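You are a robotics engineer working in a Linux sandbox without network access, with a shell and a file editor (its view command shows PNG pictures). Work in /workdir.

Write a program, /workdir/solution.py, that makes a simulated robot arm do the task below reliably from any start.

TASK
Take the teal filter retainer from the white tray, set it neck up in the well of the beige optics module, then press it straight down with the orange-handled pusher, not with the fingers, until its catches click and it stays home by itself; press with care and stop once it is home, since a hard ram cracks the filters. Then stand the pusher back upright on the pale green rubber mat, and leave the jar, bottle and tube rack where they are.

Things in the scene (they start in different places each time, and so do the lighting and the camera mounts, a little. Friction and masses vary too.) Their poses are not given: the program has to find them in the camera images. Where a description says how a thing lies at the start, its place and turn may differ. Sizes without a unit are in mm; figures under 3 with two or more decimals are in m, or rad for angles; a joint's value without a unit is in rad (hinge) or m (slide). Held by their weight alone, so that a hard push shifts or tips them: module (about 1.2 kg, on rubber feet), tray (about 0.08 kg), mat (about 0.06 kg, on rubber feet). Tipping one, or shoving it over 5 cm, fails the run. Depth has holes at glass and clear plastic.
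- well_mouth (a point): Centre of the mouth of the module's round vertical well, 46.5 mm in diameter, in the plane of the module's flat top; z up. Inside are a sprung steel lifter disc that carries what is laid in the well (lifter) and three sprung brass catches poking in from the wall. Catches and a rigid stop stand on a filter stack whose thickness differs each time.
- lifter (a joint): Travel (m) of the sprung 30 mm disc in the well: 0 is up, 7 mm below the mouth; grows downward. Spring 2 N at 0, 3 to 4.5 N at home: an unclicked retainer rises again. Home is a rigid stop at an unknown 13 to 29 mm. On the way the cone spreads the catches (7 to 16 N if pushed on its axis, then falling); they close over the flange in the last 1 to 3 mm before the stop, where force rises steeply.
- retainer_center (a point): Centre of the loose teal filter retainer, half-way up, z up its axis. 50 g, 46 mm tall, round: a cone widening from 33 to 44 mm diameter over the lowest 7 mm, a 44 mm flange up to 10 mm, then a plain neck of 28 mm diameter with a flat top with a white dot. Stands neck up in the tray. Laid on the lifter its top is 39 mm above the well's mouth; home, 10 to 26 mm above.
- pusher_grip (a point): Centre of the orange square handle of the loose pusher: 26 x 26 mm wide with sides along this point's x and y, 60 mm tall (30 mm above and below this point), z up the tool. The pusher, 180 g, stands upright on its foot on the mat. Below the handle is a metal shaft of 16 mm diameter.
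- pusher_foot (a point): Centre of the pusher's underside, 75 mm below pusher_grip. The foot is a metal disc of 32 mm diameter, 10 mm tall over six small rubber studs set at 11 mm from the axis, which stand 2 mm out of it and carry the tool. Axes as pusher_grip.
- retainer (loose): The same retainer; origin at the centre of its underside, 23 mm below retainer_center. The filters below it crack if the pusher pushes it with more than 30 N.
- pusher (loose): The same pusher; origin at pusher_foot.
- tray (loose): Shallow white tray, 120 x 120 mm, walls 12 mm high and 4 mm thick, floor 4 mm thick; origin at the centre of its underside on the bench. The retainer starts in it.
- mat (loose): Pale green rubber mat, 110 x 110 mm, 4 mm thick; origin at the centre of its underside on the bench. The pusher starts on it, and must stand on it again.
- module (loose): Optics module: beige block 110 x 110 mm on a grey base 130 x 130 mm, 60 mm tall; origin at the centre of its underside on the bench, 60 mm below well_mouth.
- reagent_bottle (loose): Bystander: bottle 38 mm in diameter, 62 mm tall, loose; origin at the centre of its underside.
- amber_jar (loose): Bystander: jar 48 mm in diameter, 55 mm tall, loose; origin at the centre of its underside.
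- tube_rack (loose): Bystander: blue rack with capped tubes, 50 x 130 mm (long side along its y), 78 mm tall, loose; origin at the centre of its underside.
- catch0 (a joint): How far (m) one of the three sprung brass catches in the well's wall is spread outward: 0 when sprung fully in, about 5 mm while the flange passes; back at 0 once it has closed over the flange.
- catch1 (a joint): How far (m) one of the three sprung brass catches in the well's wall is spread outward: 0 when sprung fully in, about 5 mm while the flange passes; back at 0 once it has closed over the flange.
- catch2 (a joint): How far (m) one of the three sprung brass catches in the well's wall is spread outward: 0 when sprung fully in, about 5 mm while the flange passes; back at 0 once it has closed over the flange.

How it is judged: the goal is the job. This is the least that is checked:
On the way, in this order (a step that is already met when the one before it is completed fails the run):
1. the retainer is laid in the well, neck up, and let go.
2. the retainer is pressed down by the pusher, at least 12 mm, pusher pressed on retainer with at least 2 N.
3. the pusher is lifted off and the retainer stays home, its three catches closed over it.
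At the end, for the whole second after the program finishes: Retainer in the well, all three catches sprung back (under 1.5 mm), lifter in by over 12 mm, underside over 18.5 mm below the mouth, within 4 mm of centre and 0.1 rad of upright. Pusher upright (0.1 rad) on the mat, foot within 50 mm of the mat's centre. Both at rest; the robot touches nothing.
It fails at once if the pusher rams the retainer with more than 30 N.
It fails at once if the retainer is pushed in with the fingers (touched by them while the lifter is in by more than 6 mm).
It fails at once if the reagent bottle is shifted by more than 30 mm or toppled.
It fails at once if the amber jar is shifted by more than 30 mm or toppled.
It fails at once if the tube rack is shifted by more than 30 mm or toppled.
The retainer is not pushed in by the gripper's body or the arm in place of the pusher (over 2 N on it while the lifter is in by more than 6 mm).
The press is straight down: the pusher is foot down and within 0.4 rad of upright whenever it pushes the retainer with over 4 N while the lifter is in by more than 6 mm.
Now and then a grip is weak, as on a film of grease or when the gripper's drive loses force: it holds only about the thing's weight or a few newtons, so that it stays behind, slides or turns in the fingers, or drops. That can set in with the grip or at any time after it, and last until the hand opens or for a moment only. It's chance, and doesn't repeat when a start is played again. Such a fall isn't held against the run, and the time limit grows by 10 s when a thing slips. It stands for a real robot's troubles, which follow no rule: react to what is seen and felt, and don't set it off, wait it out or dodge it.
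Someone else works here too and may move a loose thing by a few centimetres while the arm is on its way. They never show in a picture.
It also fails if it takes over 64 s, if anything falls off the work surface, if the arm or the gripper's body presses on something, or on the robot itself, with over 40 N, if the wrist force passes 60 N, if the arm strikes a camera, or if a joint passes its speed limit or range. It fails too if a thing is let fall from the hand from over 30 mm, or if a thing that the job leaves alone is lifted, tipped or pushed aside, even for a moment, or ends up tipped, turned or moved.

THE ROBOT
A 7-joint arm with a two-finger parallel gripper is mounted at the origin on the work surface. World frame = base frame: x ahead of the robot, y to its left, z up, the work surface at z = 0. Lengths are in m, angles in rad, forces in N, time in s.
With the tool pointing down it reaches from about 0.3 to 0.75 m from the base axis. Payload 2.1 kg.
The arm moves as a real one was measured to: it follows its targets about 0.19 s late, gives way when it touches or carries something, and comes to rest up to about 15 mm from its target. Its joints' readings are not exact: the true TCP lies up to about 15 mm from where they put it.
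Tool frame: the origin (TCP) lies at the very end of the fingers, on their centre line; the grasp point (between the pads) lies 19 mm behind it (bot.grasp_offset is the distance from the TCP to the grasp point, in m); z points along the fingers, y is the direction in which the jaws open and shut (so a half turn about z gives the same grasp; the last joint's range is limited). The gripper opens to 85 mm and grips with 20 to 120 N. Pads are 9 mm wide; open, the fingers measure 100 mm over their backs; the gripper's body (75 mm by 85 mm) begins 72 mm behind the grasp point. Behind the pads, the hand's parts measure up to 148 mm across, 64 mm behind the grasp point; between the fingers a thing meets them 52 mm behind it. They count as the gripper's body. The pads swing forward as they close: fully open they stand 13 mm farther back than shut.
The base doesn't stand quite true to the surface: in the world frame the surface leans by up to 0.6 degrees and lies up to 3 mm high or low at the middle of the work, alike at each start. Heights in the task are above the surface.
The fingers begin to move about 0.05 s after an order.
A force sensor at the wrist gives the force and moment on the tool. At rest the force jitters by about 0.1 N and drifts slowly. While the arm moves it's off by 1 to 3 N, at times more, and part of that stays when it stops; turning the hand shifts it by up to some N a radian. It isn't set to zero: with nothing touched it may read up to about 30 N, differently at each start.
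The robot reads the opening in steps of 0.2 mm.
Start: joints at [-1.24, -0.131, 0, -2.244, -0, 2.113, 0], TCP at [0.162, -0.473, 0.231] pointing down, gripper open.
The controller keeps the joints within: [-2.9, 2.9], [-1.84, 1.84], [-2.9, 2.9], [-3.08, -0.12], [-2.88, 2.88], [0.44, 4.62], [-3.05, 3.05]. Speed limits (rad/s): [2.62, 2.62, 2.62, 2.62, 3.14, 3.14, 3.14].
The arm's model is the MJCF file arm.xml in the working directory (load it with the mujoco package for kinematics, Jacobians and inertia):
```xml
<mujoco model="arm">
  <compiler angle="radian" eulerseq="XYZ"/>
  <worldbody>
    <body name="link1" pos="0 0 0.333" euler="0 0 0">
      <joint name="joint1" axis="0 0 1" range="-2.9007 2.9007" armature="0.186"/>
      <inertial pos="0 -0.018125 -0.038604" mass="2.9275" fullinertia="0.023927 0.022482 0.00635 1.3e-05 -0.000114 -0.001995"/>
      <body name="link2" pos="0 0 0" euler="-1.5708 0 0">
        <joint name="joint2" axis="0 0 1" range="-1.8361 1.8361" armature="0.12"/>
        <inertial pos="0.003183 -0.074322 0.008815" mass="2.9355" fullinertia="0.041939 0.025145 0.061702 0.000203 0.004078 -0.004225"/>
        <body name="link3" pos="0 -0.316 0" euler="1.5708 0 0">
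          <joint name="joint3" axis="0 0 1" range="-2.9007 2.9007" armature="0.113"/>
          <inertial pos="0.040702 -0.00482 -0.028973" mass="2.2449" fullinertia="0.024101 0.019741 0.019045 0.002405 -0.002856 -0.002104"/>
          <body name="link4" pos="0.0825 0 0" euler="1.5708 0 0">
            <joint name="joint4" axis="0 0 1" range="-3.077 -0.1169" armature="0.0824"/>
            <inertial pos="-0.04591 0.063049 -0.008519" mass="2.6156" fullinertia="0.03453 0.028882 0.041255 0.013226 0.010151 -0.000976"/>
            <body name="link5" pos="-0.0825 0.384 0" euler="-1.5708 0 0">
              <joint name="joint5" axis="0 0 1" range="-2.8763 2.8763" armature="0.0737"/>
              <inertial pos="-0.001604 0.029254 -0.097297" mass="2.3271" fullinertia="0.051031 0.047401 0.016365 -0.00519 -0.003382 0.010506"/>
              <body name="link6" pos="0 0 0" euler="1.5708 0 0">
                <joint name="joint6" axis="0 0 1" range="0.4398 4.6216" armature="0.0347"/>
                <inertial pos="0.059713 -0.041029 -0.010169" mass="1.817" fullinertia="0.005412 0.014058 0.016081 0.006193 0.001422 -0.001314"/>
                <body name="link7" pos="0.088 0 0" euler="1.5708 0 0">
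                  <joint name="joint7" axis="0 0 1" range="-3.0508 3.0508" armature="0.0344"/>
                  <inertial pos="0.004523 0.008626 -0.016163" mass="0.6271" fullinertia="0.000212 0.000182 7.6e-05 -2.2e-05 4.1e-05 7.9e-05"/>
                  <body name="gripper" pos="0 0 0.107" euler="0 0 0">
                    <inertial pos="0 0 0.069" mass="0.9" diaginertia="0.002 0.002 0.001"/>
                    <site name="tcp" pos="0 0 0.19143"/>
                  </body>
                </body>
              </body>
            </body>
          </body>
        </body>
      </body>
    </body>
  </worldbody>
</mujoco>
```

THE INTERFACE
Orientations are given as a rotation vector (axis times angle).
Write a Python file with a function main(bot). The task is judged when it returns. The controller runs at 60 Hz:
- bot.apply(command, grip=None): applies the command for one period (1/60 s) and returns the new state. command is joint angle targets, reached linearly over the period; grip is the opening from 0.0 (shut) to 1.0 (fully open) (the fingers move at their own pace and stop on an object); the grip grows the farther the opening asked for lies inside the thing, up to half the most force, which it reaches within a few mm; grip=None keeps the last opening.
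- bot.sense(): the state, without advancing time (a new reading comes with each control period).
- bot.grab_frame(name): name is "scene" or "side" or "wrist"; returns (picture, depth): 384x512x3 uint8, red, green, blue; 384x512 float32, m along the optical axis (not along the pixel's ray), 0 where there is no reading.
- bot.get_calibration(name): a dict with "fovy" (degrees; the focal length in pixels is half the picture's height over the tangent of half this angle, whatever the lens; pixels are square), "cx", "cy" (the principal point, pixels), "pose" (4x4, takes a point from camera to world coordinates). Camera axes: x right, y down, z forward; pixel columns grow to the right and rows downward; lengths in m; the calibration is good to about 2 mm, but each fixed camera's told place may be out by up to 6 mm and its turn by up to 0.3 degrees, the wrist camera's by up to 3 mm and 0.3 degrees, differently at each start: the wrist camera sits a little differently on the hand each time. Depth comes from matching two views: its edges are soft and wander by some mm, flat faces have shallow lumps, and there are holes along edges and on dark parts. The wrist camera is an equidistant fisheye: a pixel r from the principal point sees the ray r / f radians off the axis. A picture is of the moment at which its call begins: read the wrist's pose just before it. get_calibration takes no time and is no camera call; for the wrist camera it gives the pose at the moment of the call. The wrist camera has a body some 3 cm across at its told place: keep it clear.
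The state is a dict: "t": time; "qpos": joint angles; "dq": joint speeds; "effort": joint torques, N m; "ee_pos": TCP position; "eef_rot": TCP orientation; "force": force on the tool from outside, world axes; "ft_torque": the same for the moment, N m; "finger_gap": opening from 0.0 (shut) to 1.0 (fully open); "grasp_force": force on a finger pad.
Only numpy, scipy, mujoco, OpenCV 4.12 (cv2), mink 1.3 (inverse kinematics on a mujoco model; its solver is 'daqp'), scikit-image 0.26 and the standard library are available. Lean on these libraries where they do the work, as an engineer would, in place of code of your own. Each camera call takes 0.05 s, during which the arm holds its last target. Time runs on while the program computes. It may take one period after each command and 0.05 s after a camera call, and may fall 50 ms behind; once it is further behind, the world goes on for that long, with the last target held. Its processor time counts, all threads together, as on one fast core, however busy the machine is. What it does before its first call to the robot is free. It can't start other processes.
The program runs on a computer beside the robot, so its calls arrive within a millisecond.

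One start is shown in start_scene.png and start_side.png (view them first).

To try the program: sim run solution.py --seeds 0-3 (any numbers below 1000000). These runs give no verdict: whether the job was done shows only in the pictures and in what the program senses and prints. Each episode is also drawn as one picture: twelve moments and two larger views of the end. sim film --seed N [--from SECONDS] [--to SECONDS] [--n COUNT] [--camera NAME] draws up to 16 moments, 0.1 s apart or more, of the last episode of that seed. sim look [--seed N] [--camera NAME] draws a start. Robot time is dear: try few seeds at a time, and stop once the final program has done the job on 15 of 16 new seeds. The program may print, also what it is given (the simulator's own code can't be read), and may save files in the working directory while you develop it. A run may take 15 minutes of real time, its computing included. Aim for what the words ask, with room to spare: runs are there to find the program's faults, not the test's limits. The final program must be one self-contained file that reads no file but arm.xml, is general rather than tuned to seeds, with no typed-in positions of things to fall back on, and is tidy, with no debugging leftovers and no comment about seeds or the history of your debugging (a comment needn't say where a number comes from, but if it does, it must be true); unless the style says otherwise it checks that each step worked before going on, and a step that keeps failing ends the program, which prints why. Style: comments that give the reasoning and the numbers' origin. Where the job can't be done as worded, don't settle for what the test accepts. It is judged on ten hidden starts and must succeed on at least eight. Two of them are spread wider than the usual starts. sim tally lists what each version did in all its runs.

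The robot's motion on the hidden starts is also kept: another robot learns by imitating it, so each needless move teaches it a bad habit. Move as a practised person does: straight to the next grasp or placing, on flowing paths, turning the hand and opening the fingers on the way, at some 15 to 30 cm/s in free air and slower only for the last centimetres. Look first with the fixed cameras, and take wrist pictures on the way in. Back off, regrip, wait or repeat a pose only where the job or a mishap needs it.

View /workdir/start_scene.png

View /workdir/start_side.png

```bash
cd /workdir; ls -la; sim --help; sim run --help; sim look --help; sim film --help; nproc; python -V
```

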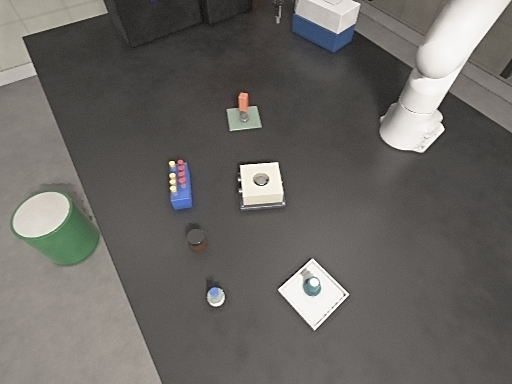

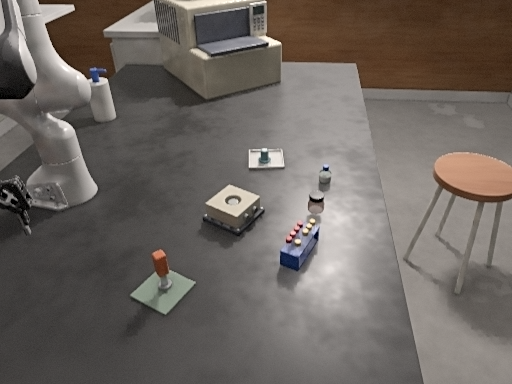

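```text
total 516
drwxr-xr-x  3 agent agent   4096 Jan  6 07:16 .
drwxr-xr-x 23 root  root    4096 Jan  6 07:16 ..
-rw-r--r--  1 agent agent   2520 Jan  1  1970 arm.xml
drwxr-xr-x  2 agent agent   4096 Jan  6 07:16 pics
-rw-r--r--  1 agent agent 253223 Jan  1  1970 start_scene.png
-rw-r--r--  1 agent agent 254639 Jan  1  1970 start_side.png
usage: sim [-h] {run,look,film,tally} ...

positional arguments:
  {run,look,film,tally}

options:
  -h, --help            show this help message and exit
usage: sim run [-h] [--seeds SEEDS] [--film] program

positional arguments:
  program

options:
  -h, --help     show this help message and exit
  --seeds SEEDS
  --film
usage: sim look [-h] [--seed SEED] [--camera CAMERA]

options:
  -h, --help       show this help message and exit
  --seed SEED
  --camera CAMERA
usage: sim film [-h] [--seed SEED] [--from START] [--to STOP] [--n N]
                [--camera CAMERA]

options:
  -h, --help       show this help message and exit
  --seed SEED
  --from START
  --to STOP
  --n N
  --camera CAMERA
4
Python 3.13.15
```

```bash
cd /workdir; mkdir -p dev data; cat > dev/grab.py <<'E'
import numpy as np, pickle, time, os
def main(bot):
    d={}
    s=bot.sense(); print(s, bot.grasp_offset, [a for a in dir(bot) if not a.startswith('_')])
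    for n in ("scene","side","wrist"):
        c=bot.get_calibration(n); d[n]=(c,*bot.grab_frame(n)); print(n,c)
    d['s']=s
    k=len([f for f in os.listdir('data') if f.startswith('start')])
    pickle.dump(d,open(f'data/start{k}_{os.getpid()}.pkl','wb'))
E
sim run dev/grab.py --seeds 0-5; ls data pics; sim tally
```

```text
seed 0: ran (1.45 s)
  peaks (forces smoothed over 0.04 s; joint_speed as a share of its limit): {'wrist_N': 0.06, 'joint_speed': 0.0}
  printed:
    {'t': 0.0, 'qpos': array([-1.24001334e+00, -1.29357103e-01,  2.53232557e-05, -2.24310332e+00,
            1.37586018e-07,  2.11235508e+00,  2.47725089e-05]), 'dq': array([-0.00101644, -0.0002135 , -0.00096048,  0.00027502,  0.00032566,
            0.00151481, -0.00077905]), 'effort': array([ -0.25280629, -26.60502478,  -0.38992947,  23.19949671,
             0.6808029 ,   2.39891353,   0.05837096]), 'ee_pos': array([ 0.16241434, -0.47292198,  0.23069052]), 'eef_rot': array([-2.55620648e+00,  1.82492406e+00,  1.78092790e-03]), 'force': array([ 2.45540923,  4.61934268, -7.7310226 ]), 'ft_torque': array([ 0.14283943, -0.01007785,  0.03605168]), 'grasp_force': 0.0, 'finger_gap': 1.000983606557377} 0.0187 ['PlanningError', 'apply', 'get_calibration', 'grab_frame', 'grasp_offset', 'sense']
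    scene {'fovy': 63.09048692394615, 'cx': 257.05815514365287, 'cy': 189.56488584457927, 'pose': array([[-0.84844064,  0.44092446, -0.29280387,  0.81930457],
           [ 0.52928161,  0.70999532, -0.46450793,  0.34824549],
           [ 0.00307647, -0.54908311, -0.83576209,  0.79338168],
           [ 0.        ,  0.        ,  0.        ,  1.        ]])}
    side {'fovy': 49.987858587004396, 'cx': 257.36145406972076, 'cy': 193.9383326103679, 'pose': array([[ 0.9919095 ,  0.07034915, -0.10567189,  0.69639738],
           [ 0.12689818, -0.57255879,  0.8099835 , -0.9876145 ],
           [-0.00352172, -0.8168399 , -0.57685368,  0.73986527],
           [ 0.        ,  0.        ,  0.        ,  1.        ]])}
    wrist {'fovy': 60.705359406560724, 'cx': 255.58078551950624, 'cy': 190.61606803363316, 'pose': array([[ 9.45735786e-01,  3.15900377e-01,  7.60971394e-02,
             1.29274663e-01],
           [ 3.24936631e-01, -9.19369633e-01, -2.21755864e-01,
            -4.13607594e-01],
           [-9.13616918e-05,  2.34449204e-01, -9.72128367e-01,
             4.01933938e-01],
           [ 0.00000000e+00,  0.00000000e+00,  0.00000000e+00,
             1.00000000e+00]])}
seed 1: ran (1.45 s)
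  peaks (forces smoothed over 0.04 s; joint_speed as a share of its limit): {'wrist_N': 0.06, 'joint_speed': 0.0}
  printed:
    {'t': 0.0, 'qpos': array([-1.23999738e+00, -1.29342480e-01,  3.07166527e-06, -2.24311920e+00,
            4.64486485e-06,  2.11239728e+00, -6.76502509e-06]), 'dq': array([-0.00086692,  0.00016624,  0.00099037,  0.00115961,  0.00045401,
            0.00073866, -0.00048611]), 'effort': array([ -0.25147848, -26.59514458,  -0.3851797 ,  23.21125799,
             0.68960406,   2.40270822,   0.05821626]), 'ee_pos': array([ 0.16241403, -0.47292667,  0.23067961]), 'eef_rot': array([-2.55622863e+00,  1.82489529e+00,  1.75981055e-03]), 'force': array([ 0.66028186, -4.47501991, -1.99547155]), 'ft_torque': array([ 0.01440438, -0.01619595,  0.0118526 ]), 'grasp_force': 0.0, 'finger_gap': 1.000983606557377} 0.0187 ['PlanningError', 'apply', 'get_calibration', 'grab_frame', 'grasp_offset', 'sense']
    scene {'fovy': 63.09048692394615, 'cx': 257.05815514365287, 'cy': 189.56488584457927, 'pose': array([[-0.88205904,  0.40320855, -0.24371033,  0.80345211],
           [ 0.47085485,  0.73646627, -0.4857089 ,  0.36899074],
           [-0.01635755, -0.54317612, -0.83945943,  0.79383288],
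           [ 0.        ,  0.        ,  0.        ,  1.        ]])}
    side {'fovy': 49.987858587004396, 'cx': 257.36145406972076, 'cy': 193.9383326103679, 'pose': array([[ 0.98678598,  0.09283653, -0.13279611,  0.71290623],
           [ 0.16201748, -0.55553948,  0.81555271, -0.99015363],
           [ 0.0019396 , -0.82629127, -0.56323971,  0.73579433],
           [ 0.        ,  0.        ,  0.        ,  1.        ]])}
    wrist {'fovy': 60.705359406560724, 'cx': 255.58078551950624, 'cy': 190.61606803363316, 'pose': array([[ 9.45735786e-01,  3.15900377e-01,  7.60971394e-02,
             1.29273822e-01],
           [ 3.24936631e-01, -9.19369633e-01, -2.21755864e-01,
            -4.13607786e-01],
           [-9.13616918e-05,  2.34449204e-01, -9.72128367e-01,
             4.01933646e-01],
           [ 0.00000000e+00,  0.00000000e+00,  0.00000000e+00,
             1.00000000e+00]])}
seed 2: ran (1.45 s)
  peaks (forces smoothed over 0.04 s; joint_speed as a share of its limit): {'wrist_N': 0.06, 'joint_speed': 0.0}
  printed:
    {'t': 0.0, 'qpos': array([-1.23997591e+00, -1.29341934e-01,  1.33337024e-05, -2.24310481e+00,
           -1.27145141e-05,  2.11241008e+00,  3.86846976e-06]), 'dq': array([ 0.00064349,  0.00057421,  0.00049914, -0.00047043,  0.00032778,
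            0.00021692, -0.00080218]), 'effort': array([ -0.25298454, -26.60421348,  -0.39994644,  23.19938894,
             0.68350968,   2.39958408,   0.04768396]), 'ee_pos': array([ 0.16242864, -0.47293212,  0.23068707]), 'eef_rot': array([-2.55627934e+00,  1.82487365e+00,  1.74056698e-03]), 'force': array([-0.18447822, -1.64666801, -6.65352036]), 'ft_torque': array([ 0.03930432, -0.09296172,  0.01957444]), 'grasp_force': 0.0, 'finger_gap': 1.000983606557377} 0.0187 ['PlanningError', 'apply', 'get_calibration', 'grab_frame', 'grasp_offset', 'sense']
    scene {'fovy': 63.09048692394615, 'cx': 257.05815514365287, 'cy': 189.56488584457927, 'pose': array([[-0.89240553,  0.37237642, -0.25484931,  0.79186652],
           [ 0.45116236,  0.74641376, -0.48920244,  0.37451821],
           [ 0.00805558, -0.55154537, -0.83410599,  0.7878693 ],
           [ 0.        ,  0.        ,  0.        ,  1.        ]])}
    side {'fovy': 49.987858587004396, 'cx': 257.36145406972076, 'cy': 193.9383326103679, 'pose': array([[ 0.98818337,  0.10976275, -0.10698485,  0.69784515],
           [ 0.15010145, -0.55166388,  0.82044897, -0.97929474],
           [ 0.03103506, -0.82681261, -0.56162063,  0.74387367],
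           [ 0.        ,  0.        ,  0.        ,  1.        ]])}
    wrist {'fovy': 60.705359406560724, 'cx': 255.58078551950624, 'cy': 190.61606803363316, 'pose': array([[ 9.45735786e-01,  3.15900377e-01,  7.60971394e-02,
             1.29269087e-01],
           [ 3.24936631e-01, -9.19369633e-01, -2.21755864e-01,
            -4.13609016e-01],
           [-9.13616918e-05,  2.34449204e-01, -9.72128367e-01,
             4.01931463e-01],
           [ 0.00000000e+00,  0.00000000e+00,  0.00000000e+00,
             1.00000000e+00]])}
seed 3: ran (1.45 s)
  peaks (forces smoothed over 0.04 s; joint_speed as a share of its limit): {'wrist_N': 0.06, 'joint_speed': 0.0}
  printed:
    {'t': 0.0, 'qpos': array([-1.23999138e+00, -1.29344805e-01, -2.60271923e-06, -2.24310662e+00,
            2.61194949e-05,  2.11238887e+00,  8.89974440e-06]), 'dq': array([ 0.00010975,  0.00077602, -0.00031543, -0.00023235, -0.00016761,
           -0.00065965, -0.00093553]), 'effort': array([ -0.24295356, -26.59999429,  -0.3947881 ,  23.19036582,
             0.68325282,   2.4053188 ,   0.0602783 ]), 'ee_pos': array([ 0.16241956, -0.47292804,  0.23068581]), 'eef_rot': array([-2.55619499e+00,  1.82492216e+00,  1.73405714e-03]), 'force': array([2.20202226, 0.04261704, 0.30617562]), 'ft_torque': array([-0.00592853, -0.03454207,  0.00877015]), 'grasp_force': 0.0, 'finger_gap': 1.000983606557377} 0.0187 ['PlanningError', 'apply', 'get_calibration', 'grab_frame', 'grasp_offset', 'sense']
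    scene {'fovy': 63.09048692394615, 'cx': 257.05815514365287, 'cy': 189.56488584457927, 'pose': array([[-0.88412025,  0.38493426, -0.26487168,  0.80886822],
           [ 0.46721166,  0.72016831, -0.51290435,  0.37430342],
           [-0.00668227, -0.57722026, -0.81656116,  0.7886757 ],
           [ 0.        ,  0.        ,  0.        ,  1.        ]])}
    side {'fovy': 49.987858587004396, 'cx': 257.36145406972076, 'cy': 193.9383326103679, 'pose': array([[ 0.98598007,  0.11021701, -0.12528172,  0.71386732],
           [ 0.16577304, -0.56132829,  0.81082048, -0.97706209],
           [ 0.01904204, -0.82022117, -0.57172951,  0.73285765],
           [ 0.        ,  0.        ,  0.        ,  1.        ]])}
    wrist {'fovy': 60.705359406560724, 'cx': 255.58078551950624, 'cy': 190.61606803363316, 'pose': array([[ 9.45735786e-01,  3.15900377e-01,  7.60971394e-02,
             1.29272742e-01],
           [ 3.24936631e-01, -9.19369633e-01, -2.21755864e-01,
            -4.13607847e-01],
           [-9.13616918e-05,  2.34449204e-01, -9.72128367e-01,
             4.01934010e-01],
           [ 0.00000000e+00,  0.00000000e+00,  0.00000000e+00,
             1.00000000e+00]])}
seed 4: ran (1.45 s)
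  peaks (forces smoothed over 0.04 s; joint_speed as a share of its limit): {'wrist_N': 0.06, 'joint_speed': 0.0}
  printed:
    {'t': 0.0, 'qpos': array([-1.23999362e+00, -1.29341808e-01,  8.82809520e-06, -2.24309383e+00,
            7.97320922e-06,  2.11238779e+00, -2.57249476e-05]), 'dq': array([-0.00028956, -0.00024409, -0.00058307,  0.00051618,  0.00022456,
           -0.00024232, -0.00093818]), 'effort': array([ -0.24943885, -26.61220958,  -0.39839865,  23.20120086,
             0.67875819,   2.41259117,   0.04529048]), 'ee_pos': array([ 0.16242167, -0.47293241,  0.23069009]), 'eef_rot': array([-2.55625880e+00,  1.82486529e+00,  1.73844696e-03]), 'force': array([-5.53870965, -0.51006894, -1.64846265]), 'ft_torque': array([-0.01161782,  0.14114783,  0.06298164]), 'grasp_force': 0.0, 'finger_gap': 1.000983606557377} 0.0187 ['PlanningError', 'apply', 'get_calibration', 'grab_frame', 'grasp_offset', 'sense']
    scene {'fovy': 63.09048692394615, 'cx': 257.05815514365287, 'cy': 189.56488584457927, 'pose': array([[-0.84147562,  0.42829285, -0.3293691 ,  0.83240995],
           [ 0.54016332,  0.68033879, -0.49534102,  0.36498858],
           [ 0.01193156, -0.5947305 , -0.8038366 ,  0.7830795 ],
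           [ 0.        ,  0.        ,  0.        ,  1.        ]])}
    side {'fovy': 49.987858587004396, 'cx': 257.36145406972076, 'cy': 193.9383326103679, 'pose': array([[ 0.99459001,  0.05417098, -0.08863534,  0.68945789],
           [ 0.10358851, -0.58091516,  0.80734565, -0.97865929],
           [-0.00775491, -0.81215951, -0.58338391,  0.73379737],
           [ 0.        ,  0.        ,  0.        ,  1.        ]])}
    wrist {'fovy': 60.705359406560724, 'cx': 255.58078551950624, 'cy': 190.61606803363316, 'pose': array([[ 9.45735786e-01,  3.15900377e-01,  7.60971394e-02,
             1.29275181e-01],
           [ 3.24936631e-01, -9.19369633e-01, -2.21755864e-01,
            -4.13607549e-01],
           [-9.13616918e-05,  2.34449204e-01, -9.72128367e-01,
             4.01933830e-01],
           [ 0.00000000e+00,  0.00000000e+00,  0.00000000e+00,
             1.00000000e+00]])}
seed 5: ran (1.45 s)
  peaks (forces smoothed over 0.04 s; joint_speed as a share of its limit): {'wrist_N': 0.06, 'joint_speed': 0.0}
  printed:
    {'t': 0.0, 'qpos': array([-1.23999018e+00, -1.29358727e-01,  4.67927799e-06, -2.24313096e+00,
            1.10042414e-05,  2.11236774e+00, -3.05575622e-05]), 'dq': array([-0.00049545, -0.00069642,  0.0001973 ,  0.00025908,  0.00028311,
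           -0.00132713, -0.00153102]), 'effort': array([ -0.24531785, -26.61460931,  -0.38934328,  23.18581802,
             0.67697528,   2.39713035,   0.06240292]), 'ee_pos': array([ 0.16241549, -0.47291331,  0.23067976]), 'eef_rot': array([-2.55624004e+00,  1.82484688e+00,  1.78702308e-03]), 'force': array([ 1.01547647, -5.4181417 , -1.0744471 ]), 'ft_torque': array([-0.36578282, -0.03166932, -0.16058739]), 'grasp_force': 0.0, 'finger_gap': 1.000983606557377} 0.0187 ['PlanningError', 'apply', 'get_calibration', 'grab_frame', 'grasp_offset', 'sense']
    scene {'fovy': 63.09048692394615, 'cx': 257.05815514365287, 'cy': 189.56488584457927, 'pose': array([[-0.87144249,  0.40181598, -0.28130392,  0.83150245],
           [ 0.49048834,  0.71033229, -0.50482593,  0.36945438],
           [-0.00302787, -0.57790307, -0.8160998 ,  0.79018449],
           [ 0.        ,  0.        ,  0.        ,  1.        ]])}
    side {'fovy': 49.987858587004396, 'cx': 257.36145406972076, 'cy': 193.9383326103679, 'pose': array([[ 0.98832317,  0.0838746 , -0.1272099 ,  0.70271663],
           [ 0.15234553, -0.55957444,  0.81465777, -0.99071404],
           [-0.00285432, -0.82452501, -0.56581831,  0.75400289],
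           [ 0.        ,  0.        ,  0.        ,  1.        ]])}
    wrist {'fovy': 60.705359406560724, 'cx': 255.58078551950624, 'cy': 190.61606803363316, 'pose': array([[ 9.45735786e-01,  3.15900377e-01,  7.60971394e-02,
             1.29269454e-01],
           [ 3.24936631e-01, -9.19369633e-01, -2.21755864e-01,
            -4.13608878e-01],
           [-9.13616918e-05,  2.34449204e-01, -9.72128367e-01,
             4.01931796e-01],
           [ 0.00000000e+00,  0.00000000e+00,  0.00000000e+00,
             1.00000000e+00]])}
6 run
data:
start0_897.pkl
start1_895.pkl
start2_896.pkl
start3_894.pkl
start4_1402.pkl
start5_1405.pkl

pics:
version 1, dev/grab.py: 6 runs, on seeds 0-5; peak wrist force 0 N, highest fall 0 mm, largest shift of a thing to be left alone 0 mm
The program as it stands hasn't run.
```

```bash
cd /workdir; cat > dev/v0.py <<'E'
import pickle,glob,cv2,numpy as np
fs=sorted(glob.glob('data/start*'))
ds=[pickle.load(open(f,'rb')) for f in fs]
for n in ('scene','side'):
    im=np.vstack([np.hstack([d[n][1] for d in ds[i:i+3]]) for i in (0,3)])
    cv2.imwrite(f'pics/{n}.png',im[...,::-1])
d=ds[0]
def dv(z): return cv2.applyColorMap(np.uint8((z*2000)%256),cv2.COLORMAP_TURBO)*(z>0)[...,None].astype(np.uint8)
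cv2.imwrite('pics/d.png',np.vstack([np.hstack([d[n][1][...,::-1] for n in('scene','side','wrist')]),np.hstack([dv(d[n][2]) for n in('scene','side','wrist')])]))
E
python dev/v0.py
```

View /workdir/pics/scene.png

View /workdir/pics/side.png

View /workdir/pics/d.png

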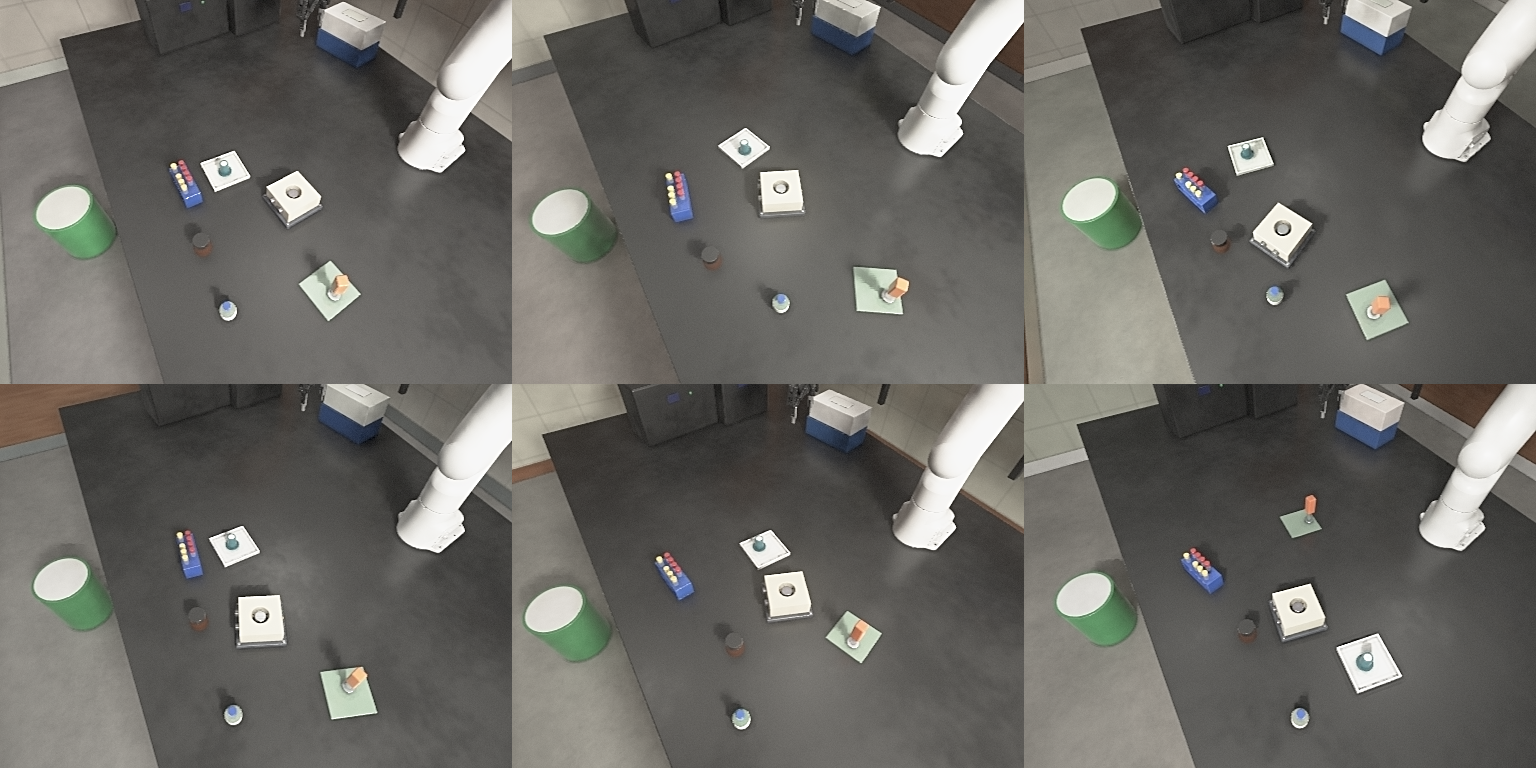

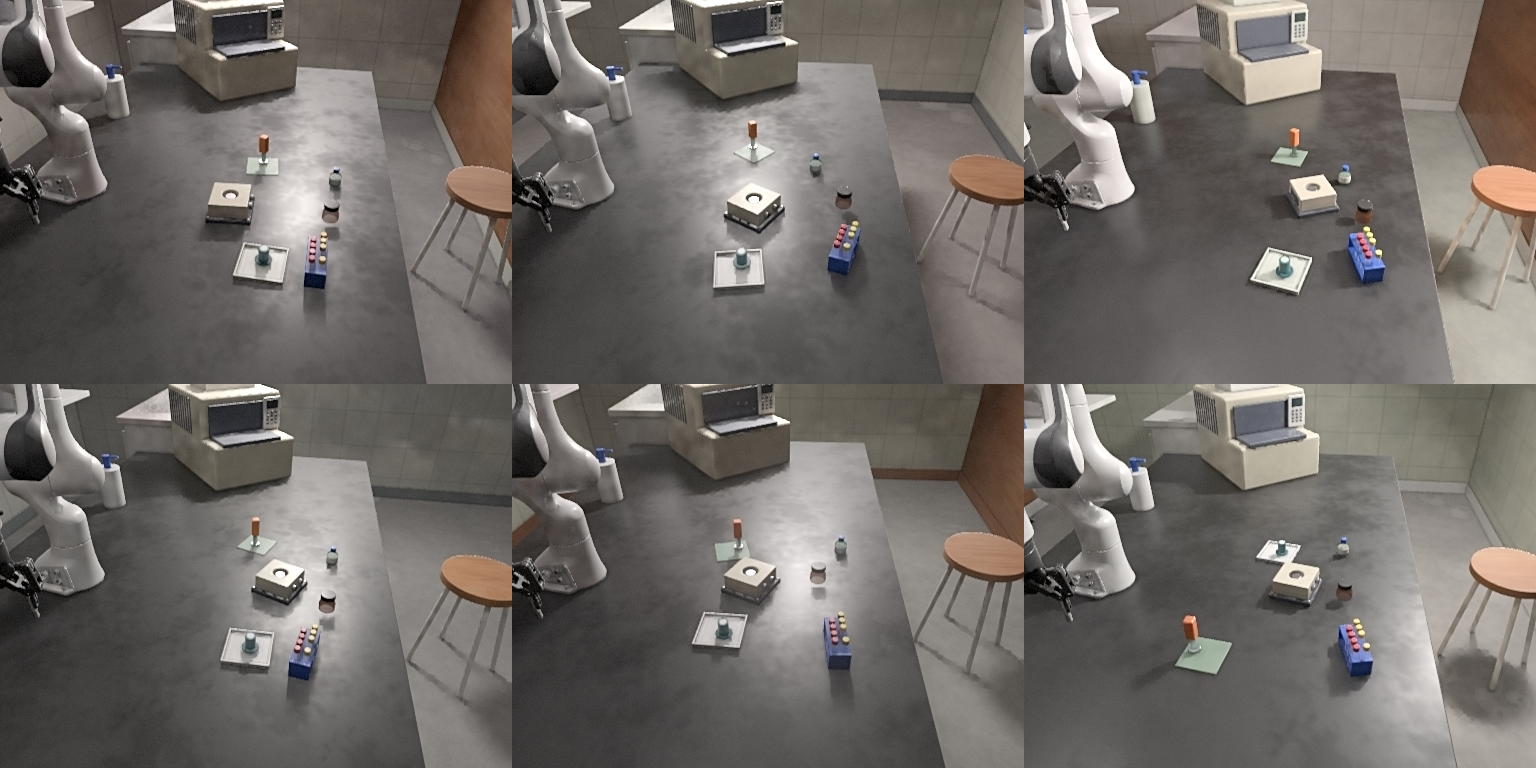

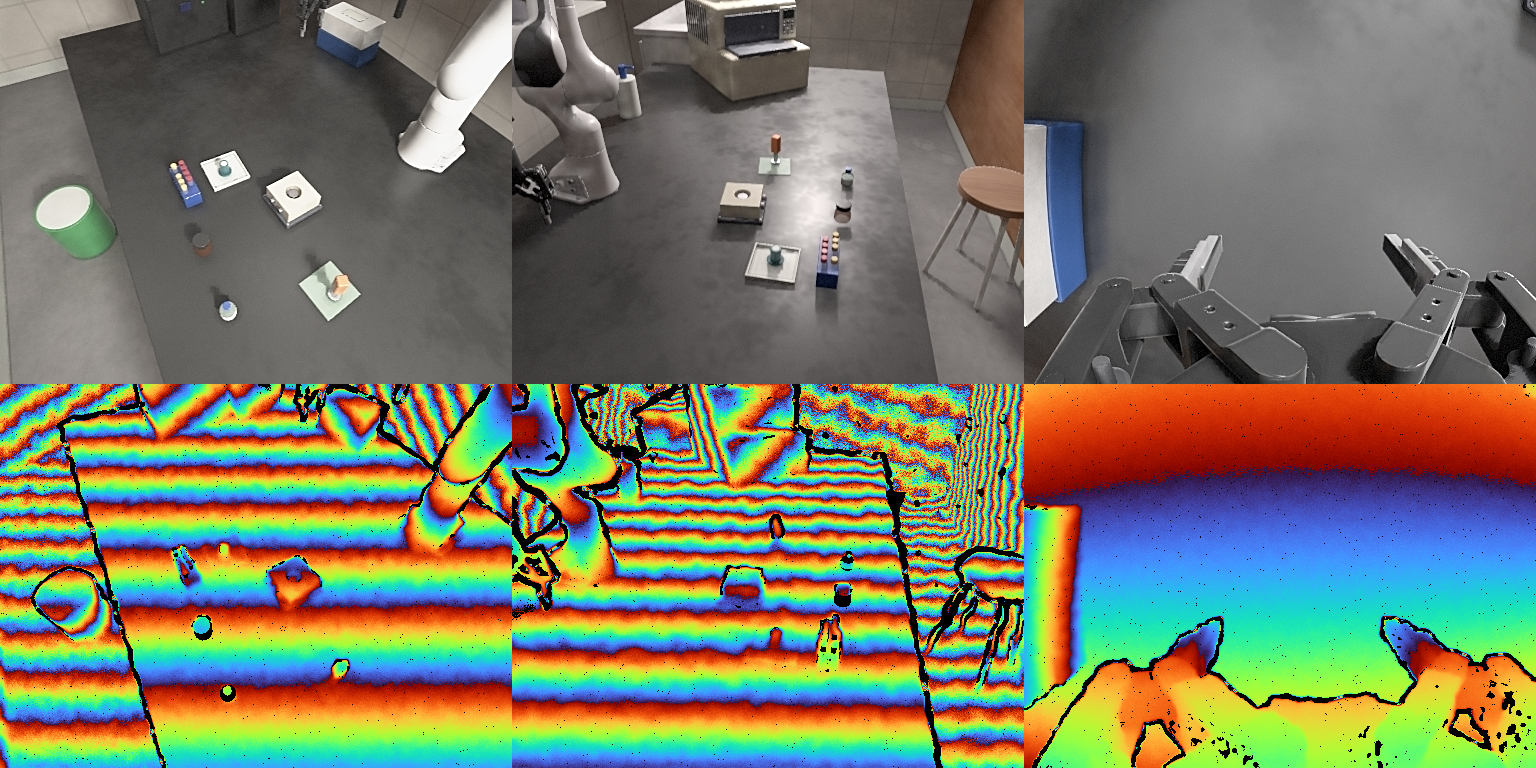

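```bash
cd /workdir; cat > dev/v1.py <<'E'
import pickle,glob,cv2,numpy as np
from scipy.spatial.transform import Rotation as Ro
np.set_printoptions(precision=4,suppress=True)
fs=sorted(glob.glob('data/start*'))
ds=[pickle.load(open(f,'rb')) for f in fs]
d=ds[0];s=d['s'];T=np.eye(4);T[:3,:3]=Ro.from_rotvec(s['eef_rot']).as_matrix();T[:3,3]=s['ee_pos']
print(np.linalg.inv(T)@d['wrist'][0]['pose'])
def cloud(c,z,fish=False):
    f=192/np.tan(np.radians(c['fovy'])/2);v,u=np.mgrid[:384,:512];x=(u-c['cx'])/f;y=(v-c['cy'])/f
    if fish:
        r=np.hypot(x,y)+1e-9;k=np.tan(r)/r;x=x*k;y=y*k
    P=np.dstack([x*z,y*z,z]);return P@c['pose'][:3,:3].T+c['pose'][:3,3]
rows=[]
for d in ds:
    row=[]
    for n in('scene','side','wrist'):
        c,im,z=d[n];P=cloud(c,z,n=='wrist')
        m=(z>0)&(abs(P[...,2])<.02)
        if n!='wrist': m&=(P[...,0]>.2)&(P[...,0]<.8)&(abs(P[...,1])<.45)
        Q=P[m]
        for i in range(4):
            A=np.c_[Q[:,:2]-[.5,0],np.ones(len(Q))];k=np.linalg.lstsq(A,Q[:,2],rcond=None)[0];r=Q[:,2]-A@k;sd=r.std();Q=Q[abs(r)<2.5*sd]
        print(n,k,sd)
        H=P[...,2]-(P[...,:2]-[.5,0])@k[:2]-k[2]
        if n=='scene':
            row+=[cv2.resize(x[90:360,140:410],None,fx=2,fy=2,interpolation=0) for x in (im[...,::-1],cv2.applyColorMap(np.uint8(np.clip(H*2200+15,0,255)),cv2.COLORMAP_TURBO)*(z>0)[...,None].astype(np.uint8))]
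    rows.append(np.vstack(row))
cv2.imwrite('pics/a.png',np.hstack(rows[:3]))
cv2.imwrite('pics/b.png',np.vstack([np.hstack([cv2.resize(d['wrist'][1][215:335,130:450,::-1],None,fx=2.5,fy=2.5,interpolation=cv2.INTER_CUBIC) for d in ds[i:i+2]]) for i in (0,2,4)]))
E
python dev/v1.py
```

View /workdir/pics/a.png

View /workdir/pics/b.png

```text
[[-0.0002  0.9718  0.2358 -0.0671]
 [-1.     -0.0002  0.0001  0.0121]
 [ 0.0001 -0.2358  0.9718 -0.1712]
 [ 0.      0.      0.      1.    ]]
scene [0.008  0.0046 0.0014] 0.002006480700653345
side [ 0.0087  0.0025 -0.0041] 0.002976899291468229
wrist [-0.0009 -0.0197 -0.0091] 0.0008295169169654426
scene [0.0055 0.0103 0.0007] 0.0020212805100800466
side [ 0.0058  0.0096 -0.0013] 0.0029042014723636733
wrist [-0.0028 -0.0198 -0.0121] 0.0008346738233706626
scene [ 0.0106  0.0082 -0.001 ] 0.002023980929433972
side [0.0051 0.0067 0.0002] 0.0028728688478554354
wrist [ 0.0001 -0.019  -0.0107] 0.0008292153032395412
scene [0.0058 0.0102 0.0003] 0.0020505770826935448
side [ 0.0127  0.0069 -0.0002] 0.002983129840531632
wrist [ 0.0028 -0.0166 -0.0069] 0.0008202215961322334
scene [0.0027 0.0053 0.0051] 0.001977880467078425
side [0.006  0.0083 0.0008] 0.002898868529951391
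wrist [ 0.0004 -0.0192 -0.0116] 0.0008366773948099768
scene [0.006  0.0034 0.0077] 0.0020132179164219477
side [0.0097 0.0097 0.0055] 0.0029293658240679174
wrist [ 0.001  -0.0172 -0.0079] 0.0008323981050752654
```

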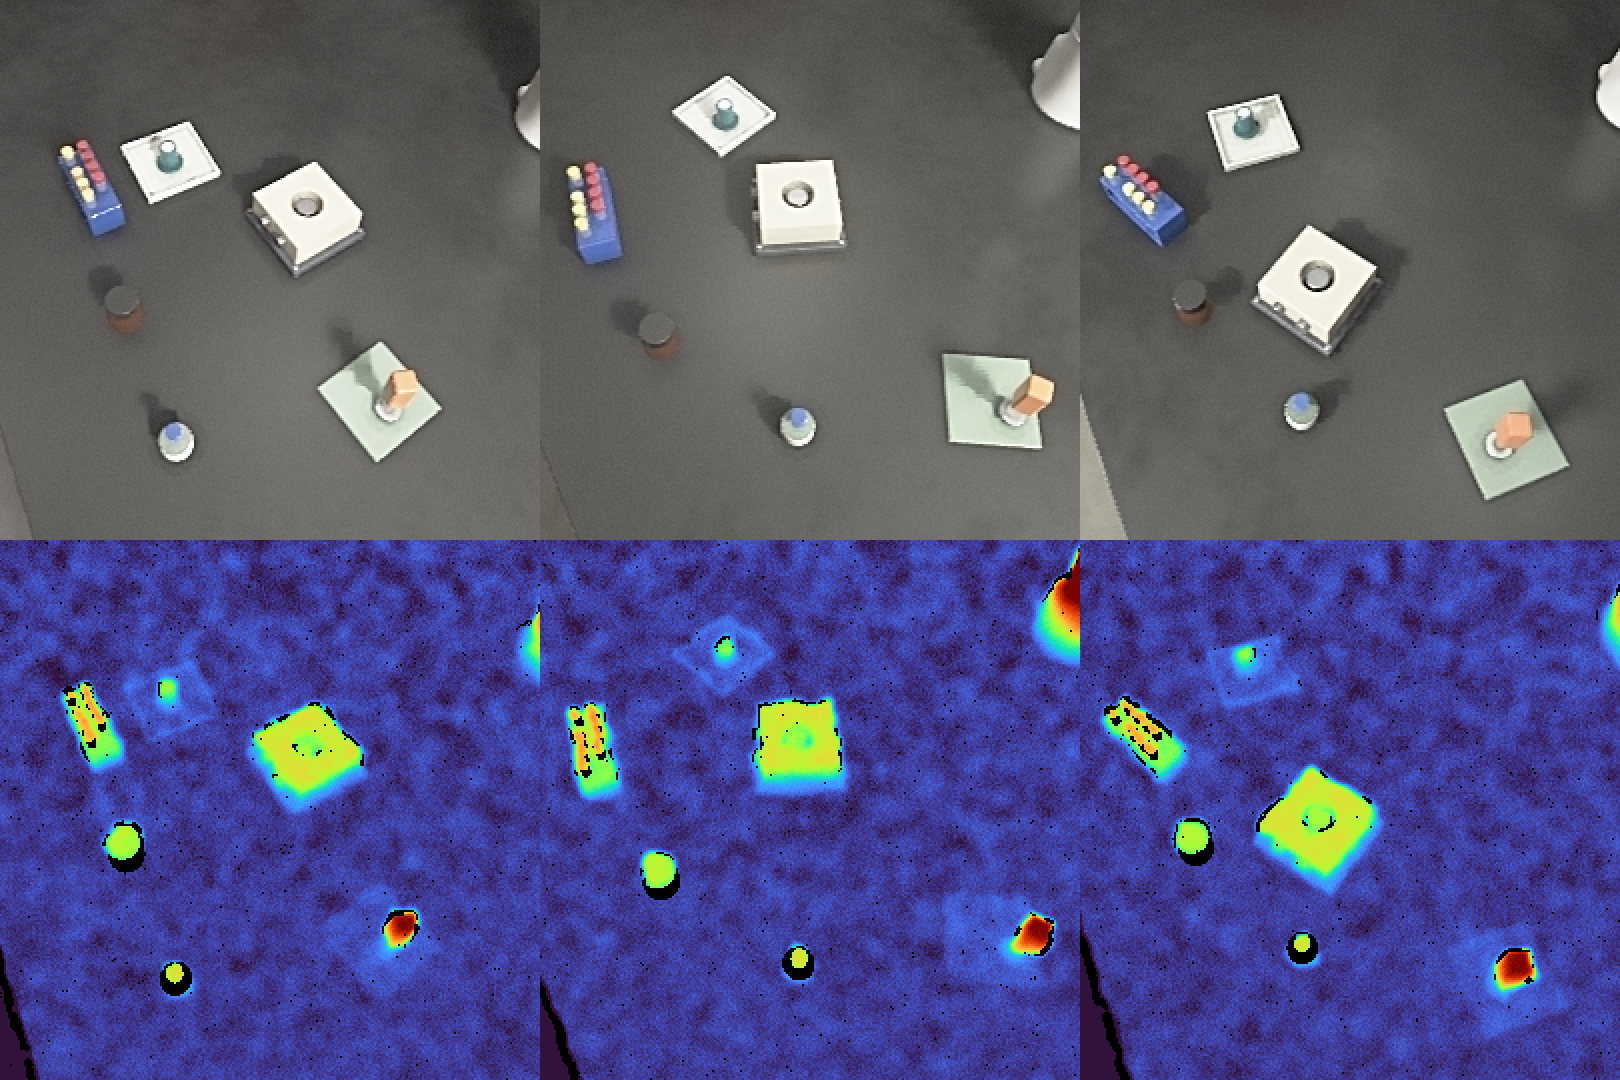

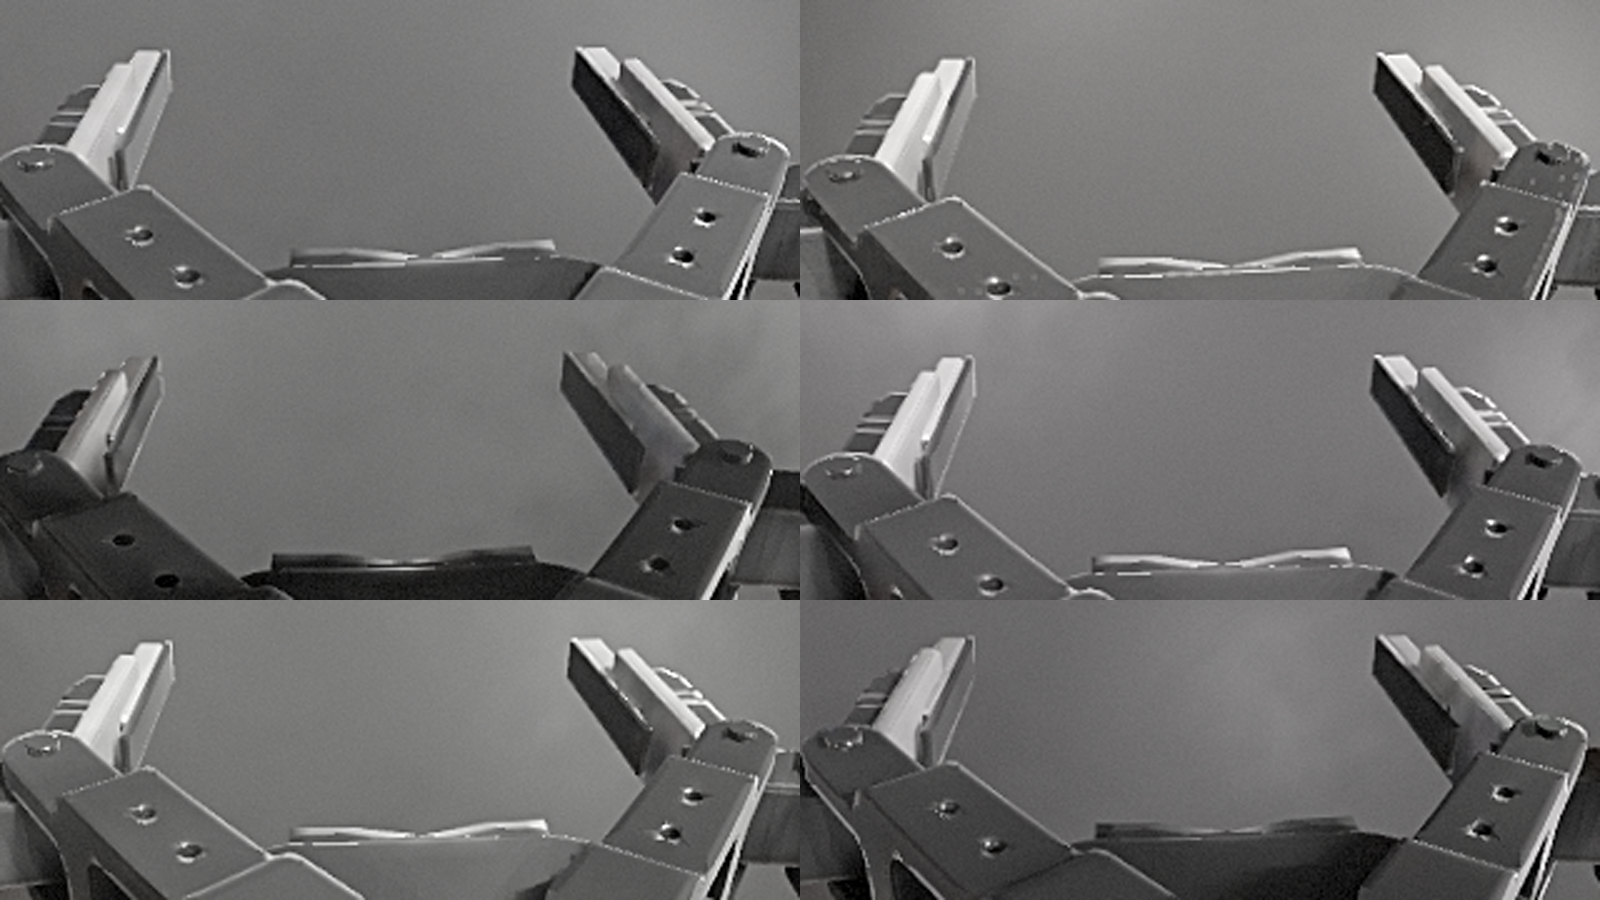

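```bash
cd /workdir; cat > dev/explore.py <<'E'
import numpy as np, pickle, time, os, cv2, mujoco, mink
from scipy.spatial.transform import Rotation as Ro
def cloud(c,z):
    f=192/np.tan(np.radians(c['fovy'])/2);v,u=np.mgrid[:384,:512];x=(u-c['cx'])/f;y=(v-c['cy'])/f
    P=np.dstack([x*z,y*z,z]);return P@c['pose'][:3,:3].T+c['pose'][:3,3]
def big(m):
    n,l,st,_=cv2.connectedComponentsWithStats(m.astype(np.uint8));return l==1+np.argmax(st[1:,4])
def main(bot):
    m=mujoco.MjModel.from_xml_path('arm.xml');cf=mink.Configuration(m)
    ft=mink.FrameTask('tcp','site',1.,.5,lm_damping=1e-4);pt=mink.PostureTask(m,cost=[1e-3,1e-3,3e-2,1e-3,1e-3,1e-3,1e-3])
    s=bot.sense();cf.update(s['qpos']);pt.set_target(s['qpos'])
    c=bot.get_calibration('scene');im,z=bot.grab_frame('scene');P=cloud(c,z);h=cv2.cvtColor(im,cv2.COLOR_RGB2HSV)
    ws=(z>0)&(P[...,0]>.25)&(P[...,0]<.8)&(abs(P[...,1])<.42)
    ret=np.median(P[big(ws&(h[...,0]>80)&(h[...,0]<100)&(h[...,1]>70))],0)
    pus=np.median(P[big(ws&(h[...,0]>4)&(h[...,0]<20)&(h[...,1]>70)&(P[...,2]>.085))],0)
    mod=np.median(P[big(ws&(h[...,2]>170)&(abs(P[...,2]-.06)<.012))],0)
    print(ret,pus,mod)
    log=[];fr=[];st=dict(p=s['ee_pos'].copy(),yaw=-1.24,g=1.)
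    def step(p,yaw):
        R=Ro.from_euler('z',yaw).as_matrix()@np.diag([1,-1,-1.])
        ft.set_target(mink.SE3.from_rotation_and_translation(mink.SO3.from_matrix(R),p))
        for i in range(2): cf.integrate_inplace(mink.solve_ik(cf,[ft,pt],1.,'daqp',damping=1e-6),1.)
        s=bot.apply(cf.q,st['g']);log.append(dict(s,cmd=cf.q.copy(),pc=p.copy()));return s
    def snap(tag):
        s=bot.sense();c=bot.get_calibration('wrist');fr.append((tag,s,c,*bot.grab_frame('wrist')))
    def go(p,yaw,T,hold=.6,every=0,tag=''):
        p=np.array(p,float);n=int(T*60)
        for i in range(1,n+1):
            u=i/n;u=u**3*(10-15*u+6*u*u);step(st['p']+u*(p-st['p']),st['yaw']+u*(yaw-st['yaw']))
            if every and i%every==0: snap(tag+'mv')
        st['p']=p;st['yaw']=yaw
        for i in range(int(hold*60)): step(p,yaw)
        snap(tag)
    go([*ret[:2],.17],0,2.2,1.2,30,'ret')
    go([*ret[:2],.11],0,.7,tag='ret');st['g']=.65
    go([*ret[:2],.07],0,.7,tag='ret')
    for d in(.001,.002,.004,.002,0): go([ret[0]+d,ret[1],.07],0,.1,tag='step')
    go([*ret[:2],.17],0,.7,tag='ret')
    go([*mod[:2],.17],0,1.2,1.,20,'mod')
    go([*mod[:2],.11],0,.7,tag='mod')
    go([*mod[:2],.085],0,1.5,tag='mod')
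    go([*mod[:2],.11],.9,1.2,tag='mod')
    go([*mod[:2],.11],-.9,1.5,tag='mod')
    go([*mod[:2],.2],0,1,tag='mod')
    go([*pus[:2],.2],0,1.2,1.,20,'pus')
    go([*pus[:2],.14],0,.7,tag='pus')
    for g in (.45,.33,0): st['g']=g;go([*pus[:2],.14],0,.1,1.,tag='pus')
    pickle.dump((log,fr),open('data/explore.pkl','wb'))
E
sim run dev/explore.py --seeds 0
cat > dev/v2.py <<'E'
import pickle,cv2,numpy as np
np.set_printoptions(precision=2,suppress=True,linewidth=200)
log,fr=pickle.load(open('data/explore.pkl','rb'))
ims=[]
for f in fr:
    im=f[3][...,::-1].copy();cv2.putText(im,f'{len(ims)} {f[0]} {f[1]["ee_pos"][2]:.3f}',(5,20),0,.6,(0,255,255),2);ims.append(im)
    i=np.argmin([abs(l['t']-f[1]['t']) for l in log]);l=log[i]
    print(len(ims)-1,f[0],round(l['t'],2),(l['ee_pos']-l['pc'])*1e3,(l['qpos']-l['cmd'])*1e3,l['force'],l['finger_gap'])
sel=[2,3,4,5,6,14,15,16,17,18,19,20,23,24,25,26]
cv2.imwrite('pics/a.png',np.vstack([np.hstack([ims[j] for j in sel[i:i+4]]) for i in range(0,16,4)]))
E
python dev/v2.py; python -c "import matplotlib"
```

View /workdir/pics/a.png

```text
seed 0: stopped at 0.05 s: the program stopped with an error, or used up its computing time (0.05 s)
  peaks (forces smoothed over 0.04 s; joint_speed as a share of its limit): {'wrist_N': 0.05, 'joint_speed': 0.0}
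  printed:
    Traceback (most recent call last):
      File "/workdir/dev/explore.py", line 14, in main
        ret=np.median(P[big(ws&(h[...,0]>80)&(h[...,0]<100)&(h[...,1]>70))],0)
                        ~~~^^^^^^^^^^^^^^^^^^^^^^^^^^^^^^^^^^^^^^^^^^^^^^^
      File "/workdir/dev/explore.py", line 7, in big
        n,l,st,_=cv2.connectedComponentsWithStats(m.astype(np.uint8));return l==1+np.argmax(st[1:,4])
                                                                                  ~~~~~~~~~^^^^^^^^^^
    ValueError: attempt to get argmax of an empty sequence
1 run
Traceback (most recent call last):
  File "/workdir/dev/v2.py", line 3, in <module>
    log,fr=pickle.load(open('data/explore.pkl','rb'))
                       ~~~~^^^^^^^^^^^^^^^^^^^^^^^^^
FileNotFoundError: [Errno 2] No such file or directory: 'data/explore.pkl'
Traceback (most recent call last):
  File "<string>", line 1, in <module>
    import matplotlib
ModuleNotFoundError: No module named 'matplotlib'
```

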